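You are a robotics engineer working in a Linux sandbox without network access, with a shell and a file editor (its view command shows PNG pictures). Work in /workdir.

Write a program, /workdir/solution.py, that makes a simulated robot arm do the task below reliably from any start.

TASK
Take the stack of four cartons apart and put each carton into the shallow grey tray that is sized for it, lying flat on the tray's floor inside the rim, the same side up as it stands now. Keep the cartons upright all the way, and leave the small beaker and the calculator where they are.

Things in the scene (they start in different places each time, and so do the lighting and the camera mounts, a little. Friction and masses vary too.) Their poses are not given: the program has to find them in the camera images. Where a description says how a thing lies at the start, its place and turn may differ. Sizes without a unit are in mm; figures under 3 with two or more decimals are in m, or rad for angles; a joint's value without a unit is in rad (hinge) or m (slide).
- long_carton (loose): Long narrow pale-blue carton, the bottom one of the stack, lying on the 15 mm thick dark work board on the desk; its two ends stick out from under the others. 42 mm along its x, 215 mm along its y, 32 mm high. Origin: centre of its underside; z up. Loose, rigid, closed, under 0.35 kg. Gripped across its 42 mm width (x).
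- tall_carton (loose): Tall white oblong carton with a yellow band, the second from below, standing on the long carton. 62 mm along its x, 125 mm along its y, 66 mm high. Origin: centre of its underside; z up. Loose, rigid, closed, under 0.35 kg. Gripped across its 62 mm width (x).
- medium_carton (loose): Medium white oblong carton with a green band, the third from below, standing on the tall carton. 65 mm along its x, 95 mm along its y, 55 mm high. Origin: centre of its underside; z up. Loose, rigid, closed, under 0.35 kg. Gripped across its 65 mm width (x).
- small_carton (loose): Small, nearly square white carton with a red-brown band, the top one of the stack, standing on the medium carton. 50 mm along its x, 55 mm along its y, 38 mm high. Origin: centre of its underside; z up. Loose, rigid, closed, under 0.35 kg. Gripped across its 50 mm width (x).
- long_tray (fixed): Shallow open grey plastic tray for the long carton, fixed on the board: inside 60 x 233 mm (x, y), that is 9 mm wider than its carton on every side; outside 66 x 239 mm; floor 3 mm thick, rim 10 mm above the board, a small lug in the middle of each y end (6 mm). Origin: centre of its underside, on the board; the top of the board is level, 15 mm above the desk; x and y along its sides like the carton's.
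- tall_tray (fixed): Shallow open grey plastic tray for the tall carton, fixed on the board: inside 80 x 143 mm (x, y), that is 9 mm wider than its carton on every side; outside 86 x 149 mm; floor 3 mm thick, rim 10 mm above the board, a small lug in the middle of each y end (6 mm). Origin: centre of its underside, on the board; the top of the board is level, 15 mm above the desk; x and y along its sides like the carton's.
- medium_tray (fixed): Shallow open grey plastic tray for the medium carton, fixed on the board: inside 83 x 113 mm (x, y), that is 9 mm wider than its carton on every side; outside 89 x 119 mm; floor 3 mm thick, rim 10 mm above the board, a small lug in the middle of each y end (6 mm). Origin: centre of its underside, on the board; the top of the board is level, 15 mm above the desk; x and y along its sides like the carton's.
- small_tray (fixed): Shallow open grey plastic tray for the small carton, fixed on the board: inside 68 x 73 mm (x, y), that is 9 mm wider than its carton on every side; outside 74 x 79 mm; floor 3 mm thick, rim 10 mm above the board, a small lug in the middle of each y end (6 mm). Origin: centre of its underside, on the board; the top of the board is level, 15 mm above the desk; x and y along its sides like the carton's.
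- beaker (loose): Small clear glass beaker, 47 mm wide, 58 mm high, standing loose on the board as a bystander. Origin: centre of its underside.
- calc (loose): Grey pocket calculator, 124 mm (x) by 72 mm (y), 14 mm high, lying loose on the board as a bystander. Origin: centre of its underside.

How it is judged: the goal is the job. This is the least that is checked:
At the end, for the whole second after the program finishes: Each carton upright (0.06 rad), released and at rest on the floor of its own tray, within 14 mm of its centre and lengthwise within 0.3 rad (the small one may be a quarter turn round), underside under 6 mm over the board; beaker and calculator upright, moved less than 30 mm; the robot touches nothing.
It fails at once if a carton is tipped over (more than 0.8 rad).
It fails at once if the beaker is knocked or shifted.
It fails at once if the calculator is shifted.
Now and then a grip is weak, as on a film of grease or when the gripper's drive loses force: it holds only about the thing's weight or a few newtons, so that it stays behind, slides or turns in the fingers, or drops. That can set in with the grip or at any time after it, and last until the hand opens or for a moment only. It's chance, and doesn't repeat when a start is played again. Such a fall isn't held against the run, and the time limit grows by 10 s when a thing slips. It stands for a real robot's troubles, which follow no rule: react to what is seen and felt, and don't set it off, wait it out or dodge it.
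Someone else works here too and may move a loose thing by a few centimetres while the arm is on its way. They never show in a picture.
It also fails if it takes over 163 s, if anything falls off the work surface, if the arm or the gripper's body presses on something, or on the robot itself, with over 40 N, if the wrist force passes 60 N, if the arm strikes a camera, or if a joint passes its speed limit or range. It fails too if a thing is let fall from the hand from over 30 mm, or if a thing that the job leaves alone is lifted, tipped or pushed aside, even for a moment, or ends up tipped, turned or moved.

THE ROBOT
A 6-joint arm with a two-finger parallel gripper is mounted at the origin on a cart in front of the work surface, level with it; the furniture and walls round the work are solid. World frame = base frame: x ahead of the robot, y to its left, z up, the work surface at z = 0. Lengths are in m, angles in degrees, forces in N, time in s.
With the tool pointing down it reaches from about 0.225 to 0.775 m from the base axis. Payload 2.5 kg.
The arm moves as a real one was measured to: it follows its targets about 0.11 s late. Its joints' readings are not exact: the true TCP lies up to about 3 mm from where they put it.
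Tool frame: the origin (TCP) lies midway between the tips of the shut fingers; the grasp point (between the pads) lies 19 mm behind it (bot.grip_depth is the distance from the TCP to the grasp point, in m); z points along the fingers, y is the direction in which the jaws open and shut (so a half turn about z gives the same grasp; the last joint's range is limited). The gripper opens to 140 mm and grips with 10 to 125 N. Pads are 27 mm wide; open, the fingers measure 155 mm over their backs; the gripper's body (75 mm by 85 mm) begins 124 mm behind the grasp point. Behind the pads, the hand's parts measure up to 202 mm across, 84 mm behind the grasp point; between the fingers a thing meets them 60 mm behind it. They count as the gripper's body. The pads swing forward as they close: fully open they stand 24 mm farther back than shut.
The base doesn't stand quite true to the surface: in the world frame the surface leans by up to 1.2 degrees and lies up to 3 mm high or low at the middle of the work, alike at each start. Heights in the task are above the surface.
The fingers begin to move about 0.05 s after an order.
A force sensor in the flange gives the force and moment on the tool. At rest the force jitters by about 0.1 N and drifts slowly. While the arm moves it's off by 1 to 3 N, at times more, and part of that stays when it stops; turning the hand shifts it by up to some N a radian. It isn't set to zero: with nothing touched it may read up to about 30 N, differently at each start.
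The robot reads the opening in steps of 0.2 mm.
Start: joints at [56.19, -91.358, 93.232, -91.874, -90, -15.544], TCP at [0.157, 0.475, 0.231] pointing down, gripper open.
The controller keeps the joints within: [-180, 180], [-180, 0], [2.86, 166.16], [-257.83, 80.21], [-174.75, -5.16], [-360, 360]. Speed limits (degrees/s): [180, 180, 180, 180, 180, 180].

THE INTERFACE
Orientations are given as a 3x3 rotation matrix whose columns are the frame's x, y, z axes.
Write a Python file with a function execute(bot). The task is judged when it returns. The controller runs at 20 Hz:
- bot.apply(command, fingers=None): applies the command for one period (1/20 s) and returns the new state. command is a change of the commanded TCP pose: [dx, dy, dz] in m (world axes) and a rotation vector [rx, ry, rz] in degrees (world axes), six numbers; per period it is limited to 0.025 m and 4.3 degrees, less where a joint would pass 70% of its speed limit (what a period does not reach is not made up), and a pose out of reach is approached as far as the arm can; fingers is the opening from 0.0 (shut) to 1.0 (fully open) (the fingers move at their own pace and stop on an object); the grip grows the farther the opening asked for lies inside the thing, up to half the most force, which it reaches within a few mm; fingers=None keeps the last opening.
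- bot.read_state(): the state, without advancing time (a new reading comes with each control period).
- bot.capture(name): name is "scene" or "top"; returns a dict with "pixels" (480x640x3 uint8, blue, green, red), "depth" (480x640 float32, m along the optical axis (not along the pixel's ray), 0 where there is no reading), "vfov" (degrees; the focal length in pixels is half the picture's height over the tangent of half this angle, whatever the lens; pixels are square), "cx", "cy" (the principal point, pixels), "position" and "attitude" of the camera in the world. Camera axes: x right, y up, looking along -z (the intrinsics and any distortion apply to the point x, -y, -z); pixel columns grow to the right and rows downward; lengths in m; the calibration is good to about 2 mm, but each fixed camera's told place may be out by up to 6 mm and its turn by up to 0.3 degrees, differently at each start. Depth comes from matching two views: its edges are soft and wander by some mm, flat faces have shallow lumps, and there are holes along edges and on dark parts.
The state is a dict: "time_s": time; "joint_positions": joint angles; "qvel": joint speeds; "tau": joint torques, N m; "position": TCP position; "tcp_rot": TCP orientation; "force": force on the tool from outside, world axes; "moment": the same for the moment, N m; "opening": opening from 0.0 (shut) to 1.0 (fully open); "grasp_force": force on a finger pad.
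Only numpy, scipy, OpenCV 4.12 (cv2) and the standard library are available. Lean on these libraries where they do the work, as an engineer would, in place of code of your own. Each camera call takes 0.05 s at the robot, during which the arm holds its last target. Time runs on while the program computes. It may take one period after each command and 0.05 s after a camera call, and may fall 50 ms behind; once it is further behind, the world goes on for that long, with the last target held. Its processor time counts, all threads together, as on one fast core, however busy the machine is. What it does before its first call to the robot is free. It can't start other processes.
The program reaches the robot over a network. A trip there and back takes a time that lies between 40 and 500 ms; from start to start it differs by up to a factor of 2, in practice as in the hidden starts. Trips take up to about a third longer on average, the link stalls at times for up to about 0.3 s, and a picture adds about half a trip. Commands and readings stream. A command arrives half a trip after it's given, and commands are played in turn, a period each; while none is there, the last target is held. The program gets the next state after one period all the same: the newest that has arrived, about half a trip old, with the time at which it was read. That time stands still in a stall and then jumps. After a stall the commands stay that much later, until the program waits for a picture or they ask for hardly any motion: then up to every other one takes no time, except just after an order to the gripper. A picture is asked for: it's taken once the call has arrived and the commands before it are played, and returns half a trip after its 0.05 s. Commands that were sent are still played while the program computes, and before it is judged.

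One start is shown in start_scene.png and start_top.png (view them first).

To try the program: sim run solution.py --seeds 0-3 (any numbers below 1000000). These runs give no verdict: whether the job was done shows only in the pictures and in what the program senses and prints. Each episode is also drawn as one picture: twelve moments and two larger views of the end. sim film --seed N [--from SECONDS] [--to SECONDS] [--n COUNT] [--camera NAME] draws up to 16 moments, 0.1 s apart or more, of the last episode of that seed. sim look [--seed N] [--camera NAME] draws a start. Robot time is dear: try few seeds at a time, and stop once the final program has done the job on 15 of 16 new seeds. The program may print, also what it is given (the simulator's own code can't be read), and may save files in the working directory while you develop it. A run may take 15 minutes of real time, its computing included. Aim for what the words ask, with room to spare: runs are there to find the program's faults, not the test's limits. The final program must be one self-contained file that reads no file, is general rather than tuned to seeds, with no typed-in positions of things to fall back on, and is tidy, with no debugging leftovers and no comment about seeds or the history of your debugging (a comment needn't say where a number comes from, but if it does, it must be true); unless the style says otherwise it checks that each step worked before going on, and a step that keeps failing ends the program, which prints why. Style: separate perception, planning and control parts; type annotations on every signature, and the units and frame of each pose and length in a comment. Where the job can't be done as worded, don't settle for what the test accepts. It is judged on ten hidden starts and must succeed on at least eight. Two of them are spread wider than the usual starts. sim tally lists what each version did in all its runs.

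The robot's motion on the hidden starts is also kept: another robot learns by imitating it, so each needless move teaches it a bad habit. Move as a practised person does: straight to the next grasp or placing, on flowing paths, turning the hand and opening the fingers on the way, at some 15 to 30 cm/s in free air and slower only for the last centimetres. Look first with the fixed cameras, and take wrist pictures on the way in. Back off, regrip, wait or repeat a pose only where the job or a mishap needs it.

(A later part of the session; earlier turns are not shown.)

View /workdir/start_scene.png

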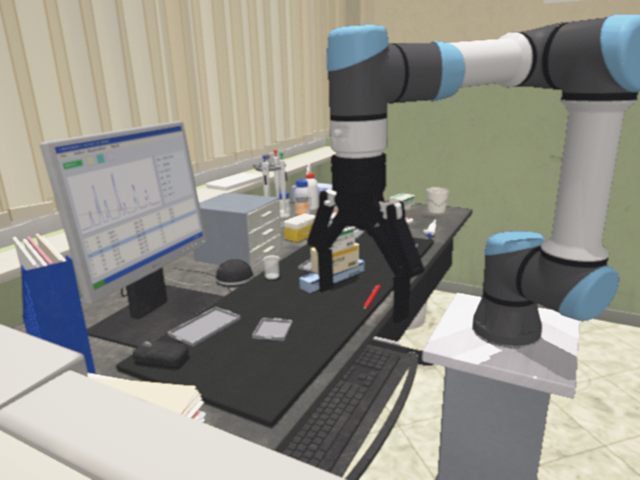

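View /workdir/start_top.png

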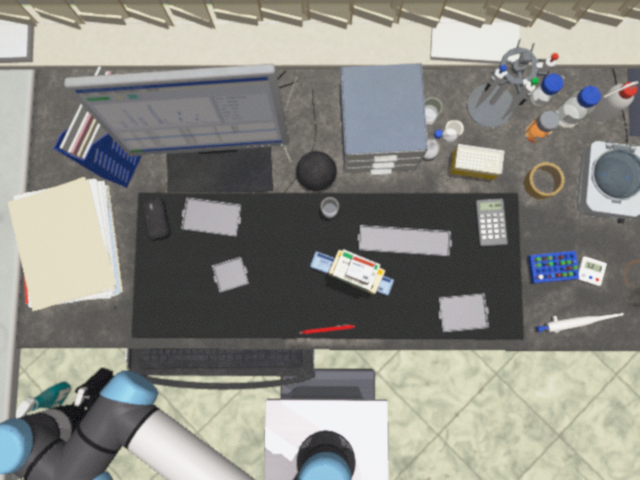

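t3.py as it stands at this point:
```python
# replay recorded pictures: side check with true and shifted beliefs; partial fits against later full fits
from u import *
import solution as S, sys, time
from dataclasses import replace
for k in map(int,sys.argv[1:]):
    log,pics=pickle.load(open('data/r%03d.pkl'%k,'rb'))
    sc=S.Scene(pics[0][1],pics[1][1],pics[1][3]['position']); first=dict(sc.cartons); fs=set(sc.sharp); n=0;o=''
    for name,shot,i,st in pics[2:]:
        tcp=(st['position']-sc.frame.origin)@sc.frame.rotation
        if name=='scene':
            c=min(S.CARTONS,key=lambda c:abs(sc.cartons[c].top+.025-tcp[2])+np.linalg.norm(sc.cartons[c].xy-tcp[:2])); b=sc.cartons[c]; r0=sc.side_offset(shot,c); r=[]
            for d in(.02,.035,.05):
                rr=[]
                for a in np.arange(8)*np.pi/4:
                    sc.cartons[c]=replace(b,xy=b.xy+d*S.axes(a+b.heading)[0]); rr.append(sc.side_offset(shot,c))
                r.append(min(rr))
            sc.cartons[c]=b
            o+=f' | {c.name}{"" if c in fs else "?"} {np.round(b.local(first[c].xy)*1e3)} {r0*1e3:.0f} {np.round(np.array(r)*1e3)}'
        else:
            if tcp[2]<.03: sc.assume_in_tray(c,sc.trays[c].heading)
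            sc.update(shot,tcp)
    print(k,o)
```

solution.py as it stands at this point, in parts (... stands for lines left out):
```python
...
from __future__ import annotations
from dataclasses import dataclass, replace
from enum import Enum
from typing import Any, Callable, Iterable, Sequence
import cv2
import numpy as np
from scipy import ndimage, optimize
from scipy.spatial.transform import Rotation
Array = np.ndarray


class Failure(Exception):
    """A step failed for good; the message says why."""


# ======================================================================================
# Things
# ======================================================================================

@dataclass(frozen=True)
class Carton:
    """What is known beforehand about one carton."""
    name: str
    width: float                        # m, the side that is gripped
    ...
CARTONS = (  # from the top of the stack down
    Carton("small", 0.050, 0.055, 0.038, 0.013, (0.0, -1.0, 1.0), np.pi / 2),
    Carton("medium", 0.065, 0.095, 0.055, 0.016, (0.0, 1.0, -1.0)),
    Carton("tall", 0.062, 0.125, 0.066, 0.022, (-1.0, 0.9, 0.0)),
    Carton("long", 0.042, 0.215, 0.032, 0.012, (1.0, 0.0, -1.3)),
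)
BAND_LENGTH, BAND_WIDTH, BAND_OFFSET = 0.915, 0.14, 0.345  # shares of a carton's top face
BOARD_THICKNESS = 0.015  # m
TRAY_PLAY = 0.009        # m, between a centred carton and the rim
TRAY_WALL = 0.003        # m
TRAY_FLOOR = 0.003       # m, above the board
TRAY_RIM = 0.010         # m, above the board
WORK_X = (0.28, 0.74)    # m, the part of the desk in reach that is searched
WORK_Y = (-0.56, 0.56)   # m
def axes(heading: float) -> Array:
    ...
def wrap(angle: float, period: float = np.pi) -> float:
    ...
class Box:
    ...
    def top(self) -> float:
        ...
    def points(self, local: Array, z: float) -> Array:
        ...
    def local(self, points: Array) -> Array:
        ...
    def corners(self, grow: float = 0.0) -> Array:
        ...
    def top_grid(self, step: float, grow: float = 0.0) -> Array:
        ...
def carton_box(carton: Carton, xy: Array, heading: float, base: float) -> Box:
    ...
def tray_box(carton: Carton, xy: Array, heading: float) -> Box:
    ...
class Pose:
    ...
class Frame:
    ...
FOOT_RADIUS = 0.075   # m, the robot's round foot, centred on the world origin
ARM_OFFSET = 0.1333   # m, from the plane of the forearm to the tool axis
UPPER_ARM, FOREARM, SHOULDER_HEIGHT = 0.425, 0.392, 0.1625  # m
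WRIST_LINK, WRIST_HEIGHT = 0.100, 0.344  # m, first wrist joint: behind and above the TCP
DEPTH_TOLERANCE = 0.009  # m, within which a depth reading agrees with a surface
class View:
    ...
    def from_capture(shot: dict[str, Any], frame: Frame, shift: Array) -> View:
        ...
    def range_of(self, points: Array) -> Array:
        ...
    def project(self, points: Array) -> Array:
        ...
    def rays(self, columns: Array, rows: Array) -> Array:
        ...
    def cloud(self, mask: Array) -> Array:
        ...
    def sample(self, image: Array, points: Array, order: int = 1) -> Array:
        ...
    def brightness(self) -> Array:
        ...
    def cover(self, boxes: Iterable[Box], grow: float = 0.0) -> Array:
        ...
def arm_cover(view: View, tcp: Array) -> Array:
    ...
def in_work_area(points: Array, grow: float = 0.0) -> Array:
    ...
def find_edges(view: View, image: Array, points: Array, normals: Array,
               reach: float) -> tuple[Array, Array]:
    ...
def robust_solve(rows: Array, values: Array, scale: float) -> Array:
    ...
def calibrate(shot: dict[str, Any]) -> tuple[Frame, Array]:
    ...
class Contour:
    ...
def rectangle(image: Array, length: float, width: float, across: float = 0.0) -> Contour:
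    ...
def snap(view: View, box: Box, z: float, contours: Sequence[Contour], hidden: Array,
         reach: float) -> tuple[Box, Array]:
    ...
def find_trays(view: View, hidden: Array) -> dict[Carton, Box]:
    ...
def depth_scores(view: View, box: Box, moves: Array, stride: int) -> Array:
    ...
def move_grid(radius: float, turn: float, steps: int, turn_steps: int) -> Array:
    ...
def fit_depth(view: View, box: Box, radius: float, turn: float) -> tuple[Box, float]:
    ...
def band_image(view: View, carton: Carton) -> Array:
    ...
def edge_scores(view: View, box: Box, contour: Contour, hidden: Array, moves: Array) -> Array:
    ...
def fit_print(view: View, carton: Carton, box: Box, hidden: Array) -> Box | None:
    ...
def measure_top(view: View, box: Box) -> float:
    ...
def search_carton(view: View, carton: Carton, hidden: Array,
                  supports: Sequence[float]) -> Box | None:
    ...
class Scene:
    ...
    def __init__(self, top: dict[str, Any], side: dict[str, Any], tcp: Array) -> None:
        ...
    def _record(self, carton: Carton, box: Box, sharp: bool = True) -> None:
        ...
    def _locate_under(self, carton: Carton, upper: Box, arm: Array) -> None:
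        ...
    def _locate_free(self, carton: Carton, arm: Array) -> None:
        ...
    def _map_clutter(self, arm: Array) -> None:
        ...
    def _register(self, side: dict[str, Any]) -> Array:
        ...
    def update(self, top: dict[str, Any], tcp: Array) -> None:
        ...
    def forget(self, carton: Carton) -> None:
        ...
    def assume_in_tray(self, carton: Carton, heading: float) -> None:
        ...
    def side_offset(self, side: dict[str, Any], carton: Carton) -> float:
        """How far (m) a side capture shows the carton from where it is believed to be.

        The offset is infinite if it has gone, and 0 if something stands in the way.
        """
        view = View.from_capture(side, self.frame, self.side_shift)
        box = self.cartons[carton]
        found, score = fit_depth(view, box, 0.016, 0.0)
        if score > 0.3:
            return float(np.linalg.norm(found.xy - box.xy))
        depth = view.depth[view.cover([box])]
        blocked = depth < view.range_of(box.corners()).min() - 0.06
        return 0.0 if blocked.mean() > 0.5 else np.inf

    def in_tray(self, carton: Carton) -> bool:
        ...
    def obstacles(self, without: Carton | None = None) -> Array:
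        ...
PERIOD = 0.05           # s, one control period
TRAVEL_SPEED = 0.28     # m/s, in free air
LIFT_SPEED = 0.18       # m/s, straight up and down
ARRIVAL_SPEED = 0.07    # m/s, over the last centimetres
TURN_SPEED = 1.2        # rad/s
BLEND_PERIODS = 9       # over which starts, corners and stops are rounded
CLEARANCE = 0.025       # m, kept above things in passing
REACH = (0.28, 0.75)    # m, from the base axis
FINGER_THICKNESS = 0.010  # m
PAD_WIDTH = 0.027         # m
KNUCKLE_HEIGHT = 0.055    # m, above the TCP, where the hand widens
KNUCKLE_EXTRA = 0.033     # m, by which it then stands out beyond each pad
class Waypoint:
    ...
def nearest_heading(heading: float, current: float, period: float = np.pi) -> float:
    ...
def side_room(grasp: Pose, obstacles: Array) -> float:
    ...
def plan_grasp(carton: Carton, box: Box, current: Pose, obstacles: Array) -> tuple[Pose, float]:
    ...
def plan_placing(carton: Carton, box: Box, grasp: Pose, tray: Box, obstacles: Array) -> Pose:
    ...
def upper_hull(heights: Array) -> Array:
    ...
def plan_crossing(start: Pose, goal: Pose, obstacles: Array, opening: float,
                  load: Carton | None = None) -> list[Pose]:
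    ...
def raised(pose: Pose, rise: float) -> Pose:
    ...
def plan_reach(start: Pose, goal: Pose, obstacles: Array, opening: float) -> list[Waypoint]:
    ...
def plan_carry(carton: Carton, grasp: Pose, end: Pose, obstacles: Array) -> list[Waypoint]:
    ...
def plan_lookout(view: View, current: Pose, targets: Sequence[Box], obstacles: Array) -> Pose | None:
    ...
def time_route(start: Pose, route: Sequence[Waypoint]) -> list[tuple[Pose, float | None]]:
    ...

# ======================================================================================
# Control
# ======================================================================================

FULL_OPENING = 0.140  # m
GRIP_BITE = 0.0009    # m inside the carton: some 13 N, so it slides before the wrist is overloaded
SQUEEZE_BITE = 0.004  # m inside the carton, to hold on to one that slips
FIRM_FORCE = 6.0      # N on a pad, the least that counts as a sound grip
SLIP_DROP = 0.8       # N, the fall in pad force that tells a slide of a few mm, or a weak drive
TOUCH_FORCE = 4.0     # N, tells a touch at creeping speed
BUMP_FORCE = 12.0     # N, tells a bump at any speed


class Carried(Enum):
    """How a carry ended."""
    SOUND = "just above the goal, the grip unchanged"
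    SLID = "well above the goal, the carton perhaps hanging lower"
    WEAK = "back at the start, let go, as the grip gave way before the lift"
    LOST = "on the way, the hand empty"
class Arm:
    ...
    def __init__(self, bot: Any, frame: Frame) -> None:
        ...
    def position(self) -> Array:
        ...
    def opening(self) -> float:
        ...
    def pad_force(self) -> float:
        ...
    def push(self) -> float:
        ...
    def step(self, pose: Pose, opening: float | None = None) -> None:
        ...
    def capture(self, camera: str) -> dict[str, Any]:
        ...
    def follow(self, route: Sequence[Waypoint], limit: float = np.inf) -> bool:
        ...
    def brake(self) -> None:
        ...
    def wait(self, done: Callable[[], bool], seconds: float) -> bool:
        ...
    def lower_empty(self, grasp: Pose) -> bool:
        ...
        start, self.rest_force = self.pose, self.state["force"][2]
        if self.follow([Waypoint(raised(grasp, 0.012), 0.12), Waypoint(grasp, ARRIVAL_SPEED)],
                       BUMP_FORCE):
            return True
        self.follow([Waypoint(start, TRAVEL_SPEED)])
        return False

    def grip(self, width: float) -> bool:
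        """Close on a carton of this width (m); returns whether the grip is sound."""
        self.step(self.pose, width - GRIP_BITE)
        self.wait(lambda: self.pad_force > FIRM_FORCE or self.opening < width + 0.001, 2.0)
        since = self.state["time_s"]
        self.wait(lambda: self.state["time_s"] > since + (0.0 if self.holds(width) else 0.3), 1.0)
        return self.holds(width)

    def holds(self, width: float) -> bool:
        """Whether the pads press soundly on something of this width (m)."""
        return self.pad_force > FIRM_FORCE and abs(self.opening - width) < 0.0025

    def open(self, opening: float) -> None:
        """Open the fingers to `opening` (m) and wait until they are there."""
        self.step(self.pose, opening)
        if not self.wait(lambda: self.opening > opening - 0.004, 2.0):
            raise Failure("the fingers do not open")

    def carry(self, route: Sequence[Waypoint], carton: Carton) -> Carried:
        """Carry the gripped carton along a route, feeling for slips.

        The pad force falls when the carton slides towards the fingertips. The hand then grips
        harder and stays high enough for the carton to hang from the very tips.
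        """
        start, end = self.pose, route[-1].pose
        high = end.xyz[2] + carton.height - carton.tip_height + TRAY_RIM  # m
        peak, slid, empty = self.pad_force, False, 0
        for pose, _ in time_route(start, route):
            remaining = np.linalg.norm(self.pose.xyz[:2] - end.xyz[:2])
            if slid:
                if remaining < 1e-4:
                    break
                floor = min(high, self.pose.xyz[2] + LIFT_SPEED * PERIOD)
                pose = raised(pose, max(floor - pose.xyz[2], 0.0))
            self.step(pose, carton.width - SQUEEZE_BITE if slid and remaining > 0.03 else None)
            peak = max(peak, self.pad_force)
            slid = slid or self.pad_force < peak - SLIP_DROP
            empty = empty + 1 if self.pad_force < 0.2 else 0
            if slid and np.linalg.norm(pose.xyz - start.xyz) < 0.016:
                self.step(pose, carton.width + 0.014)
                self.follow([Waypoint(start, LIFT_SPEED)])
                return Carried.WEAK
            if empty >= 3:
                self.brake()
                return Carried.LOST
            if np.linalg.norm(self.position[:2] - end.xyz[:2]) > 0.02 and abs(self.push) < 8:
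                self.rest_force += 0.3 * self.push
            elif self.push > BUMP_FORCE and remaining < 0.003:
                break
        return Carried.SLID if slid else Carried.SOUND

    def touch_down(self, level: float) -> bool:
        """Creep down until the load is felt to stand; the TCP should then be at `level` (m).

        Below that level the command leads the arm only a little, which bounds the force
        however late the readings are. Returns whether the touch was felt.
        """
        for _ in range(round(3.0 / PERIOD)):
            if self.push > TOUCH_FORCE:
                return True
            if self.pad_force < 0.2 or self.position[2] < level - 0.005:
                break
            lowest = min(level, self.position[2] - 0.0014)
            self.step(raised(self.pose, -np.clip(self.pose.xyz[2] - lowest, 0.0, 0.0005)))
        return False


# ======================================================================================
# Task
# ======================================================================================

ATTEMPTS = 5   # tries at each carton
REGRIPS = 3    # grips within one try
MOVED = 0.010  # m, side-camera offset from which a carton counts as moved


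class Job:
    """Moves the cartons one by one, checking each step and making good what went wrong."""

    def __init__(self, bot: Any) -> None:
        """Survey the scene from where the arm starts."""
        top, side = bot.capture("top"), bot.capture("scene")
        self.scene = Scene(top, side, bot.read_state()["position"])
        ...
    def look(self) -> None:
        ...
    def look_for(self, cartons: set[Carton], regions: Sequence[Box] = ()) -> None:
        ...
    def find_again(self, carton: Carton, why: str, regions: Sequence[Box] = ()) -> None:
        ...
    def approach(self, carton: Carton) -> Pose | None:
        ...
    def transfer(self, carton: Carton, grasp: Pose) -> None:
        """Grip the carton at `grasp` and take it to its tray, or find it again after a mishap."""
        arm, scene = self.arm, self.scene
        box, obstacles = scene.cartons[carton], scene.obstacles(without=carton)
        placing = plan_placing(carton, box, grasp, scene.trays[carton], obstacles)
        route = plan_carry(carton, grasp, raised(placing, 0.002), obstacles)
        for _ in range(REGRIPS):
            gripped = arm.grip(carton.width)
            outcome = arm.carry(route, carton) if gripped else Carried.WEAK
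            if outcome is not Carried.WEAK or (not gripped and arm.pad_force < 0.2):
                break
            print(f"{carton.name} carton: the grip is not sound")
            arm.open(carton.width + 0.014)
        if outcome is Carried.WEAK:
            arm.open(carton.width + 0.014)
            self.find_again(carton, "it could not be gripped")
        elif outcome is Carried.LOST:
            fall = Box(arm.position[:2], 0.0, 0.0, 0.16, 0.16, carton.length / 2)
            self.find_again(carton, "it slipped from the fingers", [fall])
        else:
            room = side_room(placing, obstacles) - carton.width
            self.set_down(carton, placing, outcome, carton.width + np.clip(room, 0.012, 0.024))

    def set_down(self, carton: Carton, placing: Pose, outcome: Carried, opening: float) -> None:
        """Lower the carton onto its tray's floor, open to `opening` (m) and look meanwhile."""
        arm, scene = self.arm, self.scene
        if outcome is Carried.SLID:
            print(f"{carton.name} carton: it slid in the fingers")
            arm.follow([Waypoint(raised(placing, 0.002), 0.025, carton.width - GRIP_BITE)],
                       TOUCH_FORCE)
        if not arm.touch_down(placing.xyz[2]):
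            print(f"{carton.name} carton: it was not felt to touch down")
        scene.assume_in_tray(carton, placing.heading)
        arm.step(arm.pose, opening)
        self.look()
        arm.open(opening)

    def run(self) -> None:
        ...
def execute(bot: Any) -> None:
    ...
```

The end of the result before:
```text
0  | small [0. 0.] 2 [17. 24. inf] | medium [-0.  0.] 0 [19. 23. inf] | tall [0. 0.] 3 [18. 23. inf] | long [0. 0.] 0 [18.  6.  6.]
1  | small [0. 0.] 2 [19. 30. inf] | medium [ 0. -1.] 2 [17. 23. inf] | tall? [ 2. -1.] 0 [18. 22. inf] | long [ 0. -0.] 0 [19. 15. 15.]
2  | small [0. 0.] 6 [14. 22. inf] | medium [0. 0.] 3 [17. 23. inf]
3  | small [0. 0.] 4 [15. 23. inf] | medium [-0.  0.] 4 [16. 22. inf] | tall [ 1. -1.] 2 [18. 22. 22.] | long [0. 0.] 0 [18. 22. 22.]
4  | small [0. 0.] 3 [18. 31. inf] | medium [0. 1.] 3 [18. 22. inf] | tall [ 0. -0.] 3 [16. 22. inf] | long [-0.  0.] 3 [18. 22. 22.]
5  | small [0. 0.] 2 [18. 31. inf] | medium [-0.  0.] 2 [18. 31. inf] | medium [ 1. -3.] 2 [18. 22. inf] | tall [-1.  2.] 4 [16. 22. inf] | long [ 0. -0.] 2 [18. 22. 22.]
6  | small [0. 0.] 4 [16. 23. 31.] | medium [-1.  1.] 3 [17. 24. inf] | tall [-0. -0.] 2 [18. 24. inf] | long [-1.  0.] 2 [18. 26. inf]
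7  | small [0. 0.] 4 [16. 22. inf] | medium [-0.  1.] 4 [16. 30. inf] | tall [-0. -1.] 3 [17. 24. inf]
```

```bash
cd /workdir; python3 - <<'E'
s=open('solution.py').read()
def rep(a,b):
    global s
    assert a in s,a
    s=s.replace(a,b)
rep("fit_depth(view, box, 0.016, 0.0)","fit_depth(view, box, 0.056, 0.0)")
rep('''SQUEEZE_BITE = 0.004  # m inside the carton, to hold on to one that slips
FIRM_FORCE = 6.0      # N on a pad, the least that counts as a sound grip
''','''GRIP_RATE = 13e3      # N on a pad per m of bite
SOUND_GRIP = (6.0, 24.0)  # N on a pad
NO_GRIP = 0.05        # N on a pad, below which the hand is empty
''')
a=s.index("    def grip(self"); b=s.index("    def open(self")
s=s[:a]+'''    def close(self, opening: float) -> None:
        """Close the fingers towards `opening` (m) and wait for the pad force to settle."""
        self.step(self.pose, opening)
        self.wait(lambda: self.pad_force > SOUND_GRIP[0] or self.opening < opening + 0.002, 2.0)
        since = self.state["time_s"]
        self.wait(lambda: self.state["time_s"] > since + 0.25 * (self.pad_force < SOUND_GRIP[0]),
                  1.0)

    def grip(self, width: float) -> bool:
        """Grip a carton of this width (m); returns whether the grip is sound."""
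        self.close(width - GRIP_BITE)
        if self.pad_force > SOUND_GRIP[1]:  # it sits a little askew, and so seems wider
            wider = self.order + (self.pad_force - np.mean(SOUND_GRIP)) / GRIP_RATE
            self.open(width + 0.014)
            self.close(wider)
        return self.pad_force > SOUND_GRIP[0] and abs(self.opening - width) < 0.004

'''+s[b:]
a=s.index("    def carry(self"); b=s.index("# ======================================================================================\n# Task")
s=s[:a]+'''    def carry(self, route: Sequence[Waypoint], carton: Carton) -> Carried:
        """Carry the gripped carton along a route, feeling for slips.

        The pad force falls when the carton slides towards the fingertips. The hand then stays
        high enough for the carton to hang from the very tips.
        """
        start, end = self.pose, route[-1].pose
        high = end.xyz[2] + carton.height - carton.tip_height + TRAY_RIM  # m
        peak, empty, slid, lifted = self.pad_force, 0, False, False
        for pose, _ in time_route(start, route):
            remaining = np.linalg.norm(self.pose.xyz[:2] - end.xyz[:2])
            if lifted and remaining < 0.0005 and (slid or self.push > BUMP_FORCE):
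                break
            if slid:
                floor = min(high, self.pose.xyz[2] + LIFT_SPEED * PERIOD)
                pose = raised(pose, max(floor - pose.xyz[2], 0.0))
            self.step(pose)
            peak = max(peak, self.pad_force)
            slid = slid or self.pad_force < peak - SLIP_DROP
            empty = empty + 1 if self.pad_force < NO_GRIP else 0
            lifted = lifted or pose.xyz[2] > start.xyz[2] + 0.016
            if slid and not lifted:
                self.step(pose, carton.width + 0.014)
                self.follow([Waypoint(start, LIFT_SPEED)])
                return Carried.WEAK
            if empty >= 2:
                self.brake()
                return Carried.LOST
            if self.position[2] > end.xyz[2] + 0.02 and abs(self.push) < 8:
                self.rest_force += 0.3 * self.push
        return Carried.SLID if slid else Carried.SOUND

    def touch_down(self, level: float) -> bool:
        """Creep down until the load is felt to stand; the TCP should then be at `level` (m).

        After the first millimetres the command leads the arm only a little, which bounds the
        force however late the readings are. Returns whether the touch was felt.
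        """
        free = self.pose.xyz[2] - SET_DOWN_GAP
        for _ in range(round(20.0 / PERIOD)):
            if self.push > TOUCH_FORCE:
                return True
            if self.pad_force < NO_GRIP or self.position[2] < level - 0.005:
                break
            lowest = min(free, self.position[2] - 0.0014)
            self.step(raised(self.pose, -np.clip(self.pose.xyz[2] - lowest, 0.0, 0.0005)))
        return False

    def lower_slid(self, end: Pose) -> None:
        """Lower a carton that may hang low straight towards `end`, until it touches or is gone.

        Whatever the late readings add to the way, the carton slides back up the pads.
        """
        for pose, _ in time_route(self.pose, [Waypoint(end, 0.025)]):
            if self.push > TOUCH_FORCE or not NO_GRIP < self.pad_force < SOUND_GRIP[1]:
                break
            self.step(pose)


'''+s[b:]
rep('''            arm.follow([Waypoint(raised(placing, 0.002), 0.025, carton.width - GRIP_BITE)],
                       TOUCH_FORCE)
''','''            arm.lower_slid(raised(placing, SET_DOWN_GAP))
''')
rep("raised(placing, 0.002), obstacles","raised(placing, SET_DOWN_GAP), obstacles")
rep("BUMP_FORCE = 12.0     # N, tells a bump at any speed\n","BUMP_FORCE = 12.0     # N, tells a bump at any speed\nSET_DOWN_GAP = 0.002  # m above the tray's floor, where the carry ends and the creep begins\n")
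rep("not gripped and arm.pad_force < 0.2","not gripped and arm.pad_force < NO_GRIP")
rep("0.16, 0.16, carton.length / 2)","0.16, 0.16, 0.09)")
open('solution.py','w').write(s)
E
OMP_NUM_THREADS=1 python3 t3.py 0 1 3 6
cat > inj.py <<'E'
import sys; sys.path.insert(0,'/workdir')
import numpy as np, dev, importlib
importlib.reload(dev)
from dataclasses import replace
S=dev.S
def execute(b):
    done=set()
    def once(k): r=k not in done; done.add(k); return r
    ap=S.Job.approach
    def approach(s,c):
        if c.name=='small' and once('push'):
            for k in S.CARTONS: s.scene.cartons[k]=replace(s.scene.cartons[k],xy=s.scene.cartons[k].xy+[.02,-.025])
        return ap(s,c)
    S.Job.approach=approach
    pp=S.plan_placing
    def placing(c,*a):
        p=pp(c,*a)
        if c.name in('small','long') and once('rim'+c.name): p=S.Pose(p.xyz+np.r_[S.axes(p.heading)[int(c.name=='long')]*.014,0],p.heading)
        return p
    S.plan_placing=placing
    ca=S.Arm.carry
    def carry(s,route,c):
        if c.name in('medium','tall') and once('slide'+c.name):
            ap0=s.bot.apply; n=[0]; k0,k1=(0,7) if c.name=='medium' else (0,6)
            def apply(cmd,f=None):
                n[0]+=1
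                if n[0]==4: f=(c.width+.002)/.14
                if n[0]==(9 if c.name=='tall' else 14): f=(c.width-.0009)/.14
                st=ap0(cmd,f)
                if c.name=='tall' and n[0]<24 and st['grasp_force']<3: st=dict(st,grasp_force=3. if n[0]>7 else 14.)
                return st
            s.bot.apply=apply
            try: return ca(s,route,c)
            finally: s.bot.apply=ap0
        return ca(s,route,c)
    S.Arm.carry=carry
    dev.execute(b)
E
sim run inj.py --seeds 8-9 | grep -v drawn
```

```text
0  | small [0. 0.] 2 [17. 32. 46.] | medium [-0.  0.] 0 [19. 33. 49.] | tall [0. 0.] 3 [18. 34. 47.] | long [0. 0.] 0 [18. 32. 48.]
1  | small [0. 0.] 2 [19. 34. 48.] | medium [ 0. -1.] 2 [17. 33. 48.] | tall? [ 2. -1.] 0 [18. 34. 48.] | long [ 0. -0.] 0 [19. 34. 49.]
3  | small [0. 0.] 4 [15. 31. 45.] | medium [-0.  0.] 4 [16. 33. 47.] | tall [ 1. -1.] 2 [18. 34. 49.] | long [0. 0.] 0 [18. 33. 49.]
6  | small [0. 0.] 4 [16. 30. 45.] | medium [-1.  1.] 3 [17. 33. 48.] | tall [-0. -0.] 2 [18. 33. 47.] | long [-1.  0.] 2 [18. 35. 47.]
seed 8: ran (53.81 s, 0.95 s of it while the program computed)
  peaks (forces smoothed over 0.04 s; joint_speed as a share of its limit): {'wrist_N': 52.48, 'joint_speed': 0.5}
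  printed:
      4.2 side small 32.8 |small carton: it seems to have been moved
      5.7 look cpu 0.28  medium tall long small
      7.2 side small 0.0 | grip True 49.5 F12 | carry SOUND F12 | touch True 6.4 1.0
     11.3 look cpu 0.01 
     13.4 side medium 2.0 | grip True 64.6 F15 | carry LOST F0 |medium carton: it slipped from the fingers
     17.5 look cpu 0.11  medium tall long small [-0.9  9. ] -1.8
     20.2 side small 2.0 | grip True 49.6 F14 | carry WEAK F0 |small carton: the grip is not sound
     grip True 49.6 F12 | carry SOUND F12 | touch True -0.2 -1.5
     25.1 look cpu 0.01 
     27.3 side medium 2.0 | grip True 64.6 F15 | carry SLID F9 |medium carton: it slid in the fingers
     touch False -5.1 -6.3
    medium carton: it was not felt to touch down
     36.1 look cpu 0.09  tall long small [-0.9  5. ] -1.0
     38.9 side tall 2.0 | grip True 61.8 F15 | carry SLID F11 |tall carton: it slid in the fingers
     touch True 29.6 21.0
     44.5 look cpu 0.07  long small [-0.9  5. ] -0.8
     46.7 side long 2.0 | grip True 41.5 F11 | carry SOUND F11 | touch True 5.7 0.5
     50.8 look cpu 0.10  medium [-1.6  2.3] -0.8 tall [-2.1  0.9] -0.3 small [-0.8  4.5] -1.3
     52.4 look cpu 0.15  medium [-1.5  2.3] -0.7 tall [-2.   0.9] -0.2 long [-0.4  7.6] -0.2 small [-0.9  4.4] -1.5
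    all four cartons have been seen in their trays
    saved r 9
seed 9: ran (52.37 s, 1.13 s of it while the program computed)
  peaks (forces smoothed over 0.04 s; joint_speed as a share of its limit): {'wrist_N': 45.25, 'joint_speed': 0.29}
  printed:
      4.2 side small 31.6 |small carton: it seems to have been moved
      6.1 look cpu 0.28  tall long small medium
      7.7 side small 4.0 | grip True 49.5 F12 | carry SOUND F12 | touch True 6.6 0.5
     12.2 look cpu 0.08  tall long medium
     14.4 side medium 2.0 | grip True 64.6 F15 | carry LOST F0 |medium carton: it slipped from the fingers
     18.8 look cpu 0.11  tall long small [16.4 -2.6] -2.0 medium
     21.6 side small 0.0 | grip True 49.6 F15 | carry SLID F13 |small carton: it slid in the fingers
     touch True 2.2 0.0
     25.5 look cpu 0.08  tall long medium
     27.8 side medium 2.8 | grip True 64.6 F15 | carry SOUND F15 | touch True -0.6 -1.9
     33.6 look cpu 0.08  tall long small [ 2.  -1.8] -1.5
     36.1 side tall 2.0 | grip True 61.8 F16 | carry SLID F11 |tall carton: it slid in the fingers
     touch True 29.5 18.5
     42.4 look cpu 0.10  long small [ 1.8 -1.9] -1.6 medium [-2.2 -0.5] 0.3
     45.0 side long 2.8 | grip True 41.5 F11 | carry SOUND F11 | touch True 5.7 0.0
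     48.9 look cpu 0.09  tall [0.1 0.6] 0.1 small [ 1.7 -1.9] -1.6 medium [-2.1 -0.5] 0.3
     50.9 look cpu 0.10  tall [0.  0.6] 0.2 long [3.  7.5] -0.3 medium [-2.1 -0.5] 0.4
    all four cartons have been seen in their trays
    saved r 8
2 run
```

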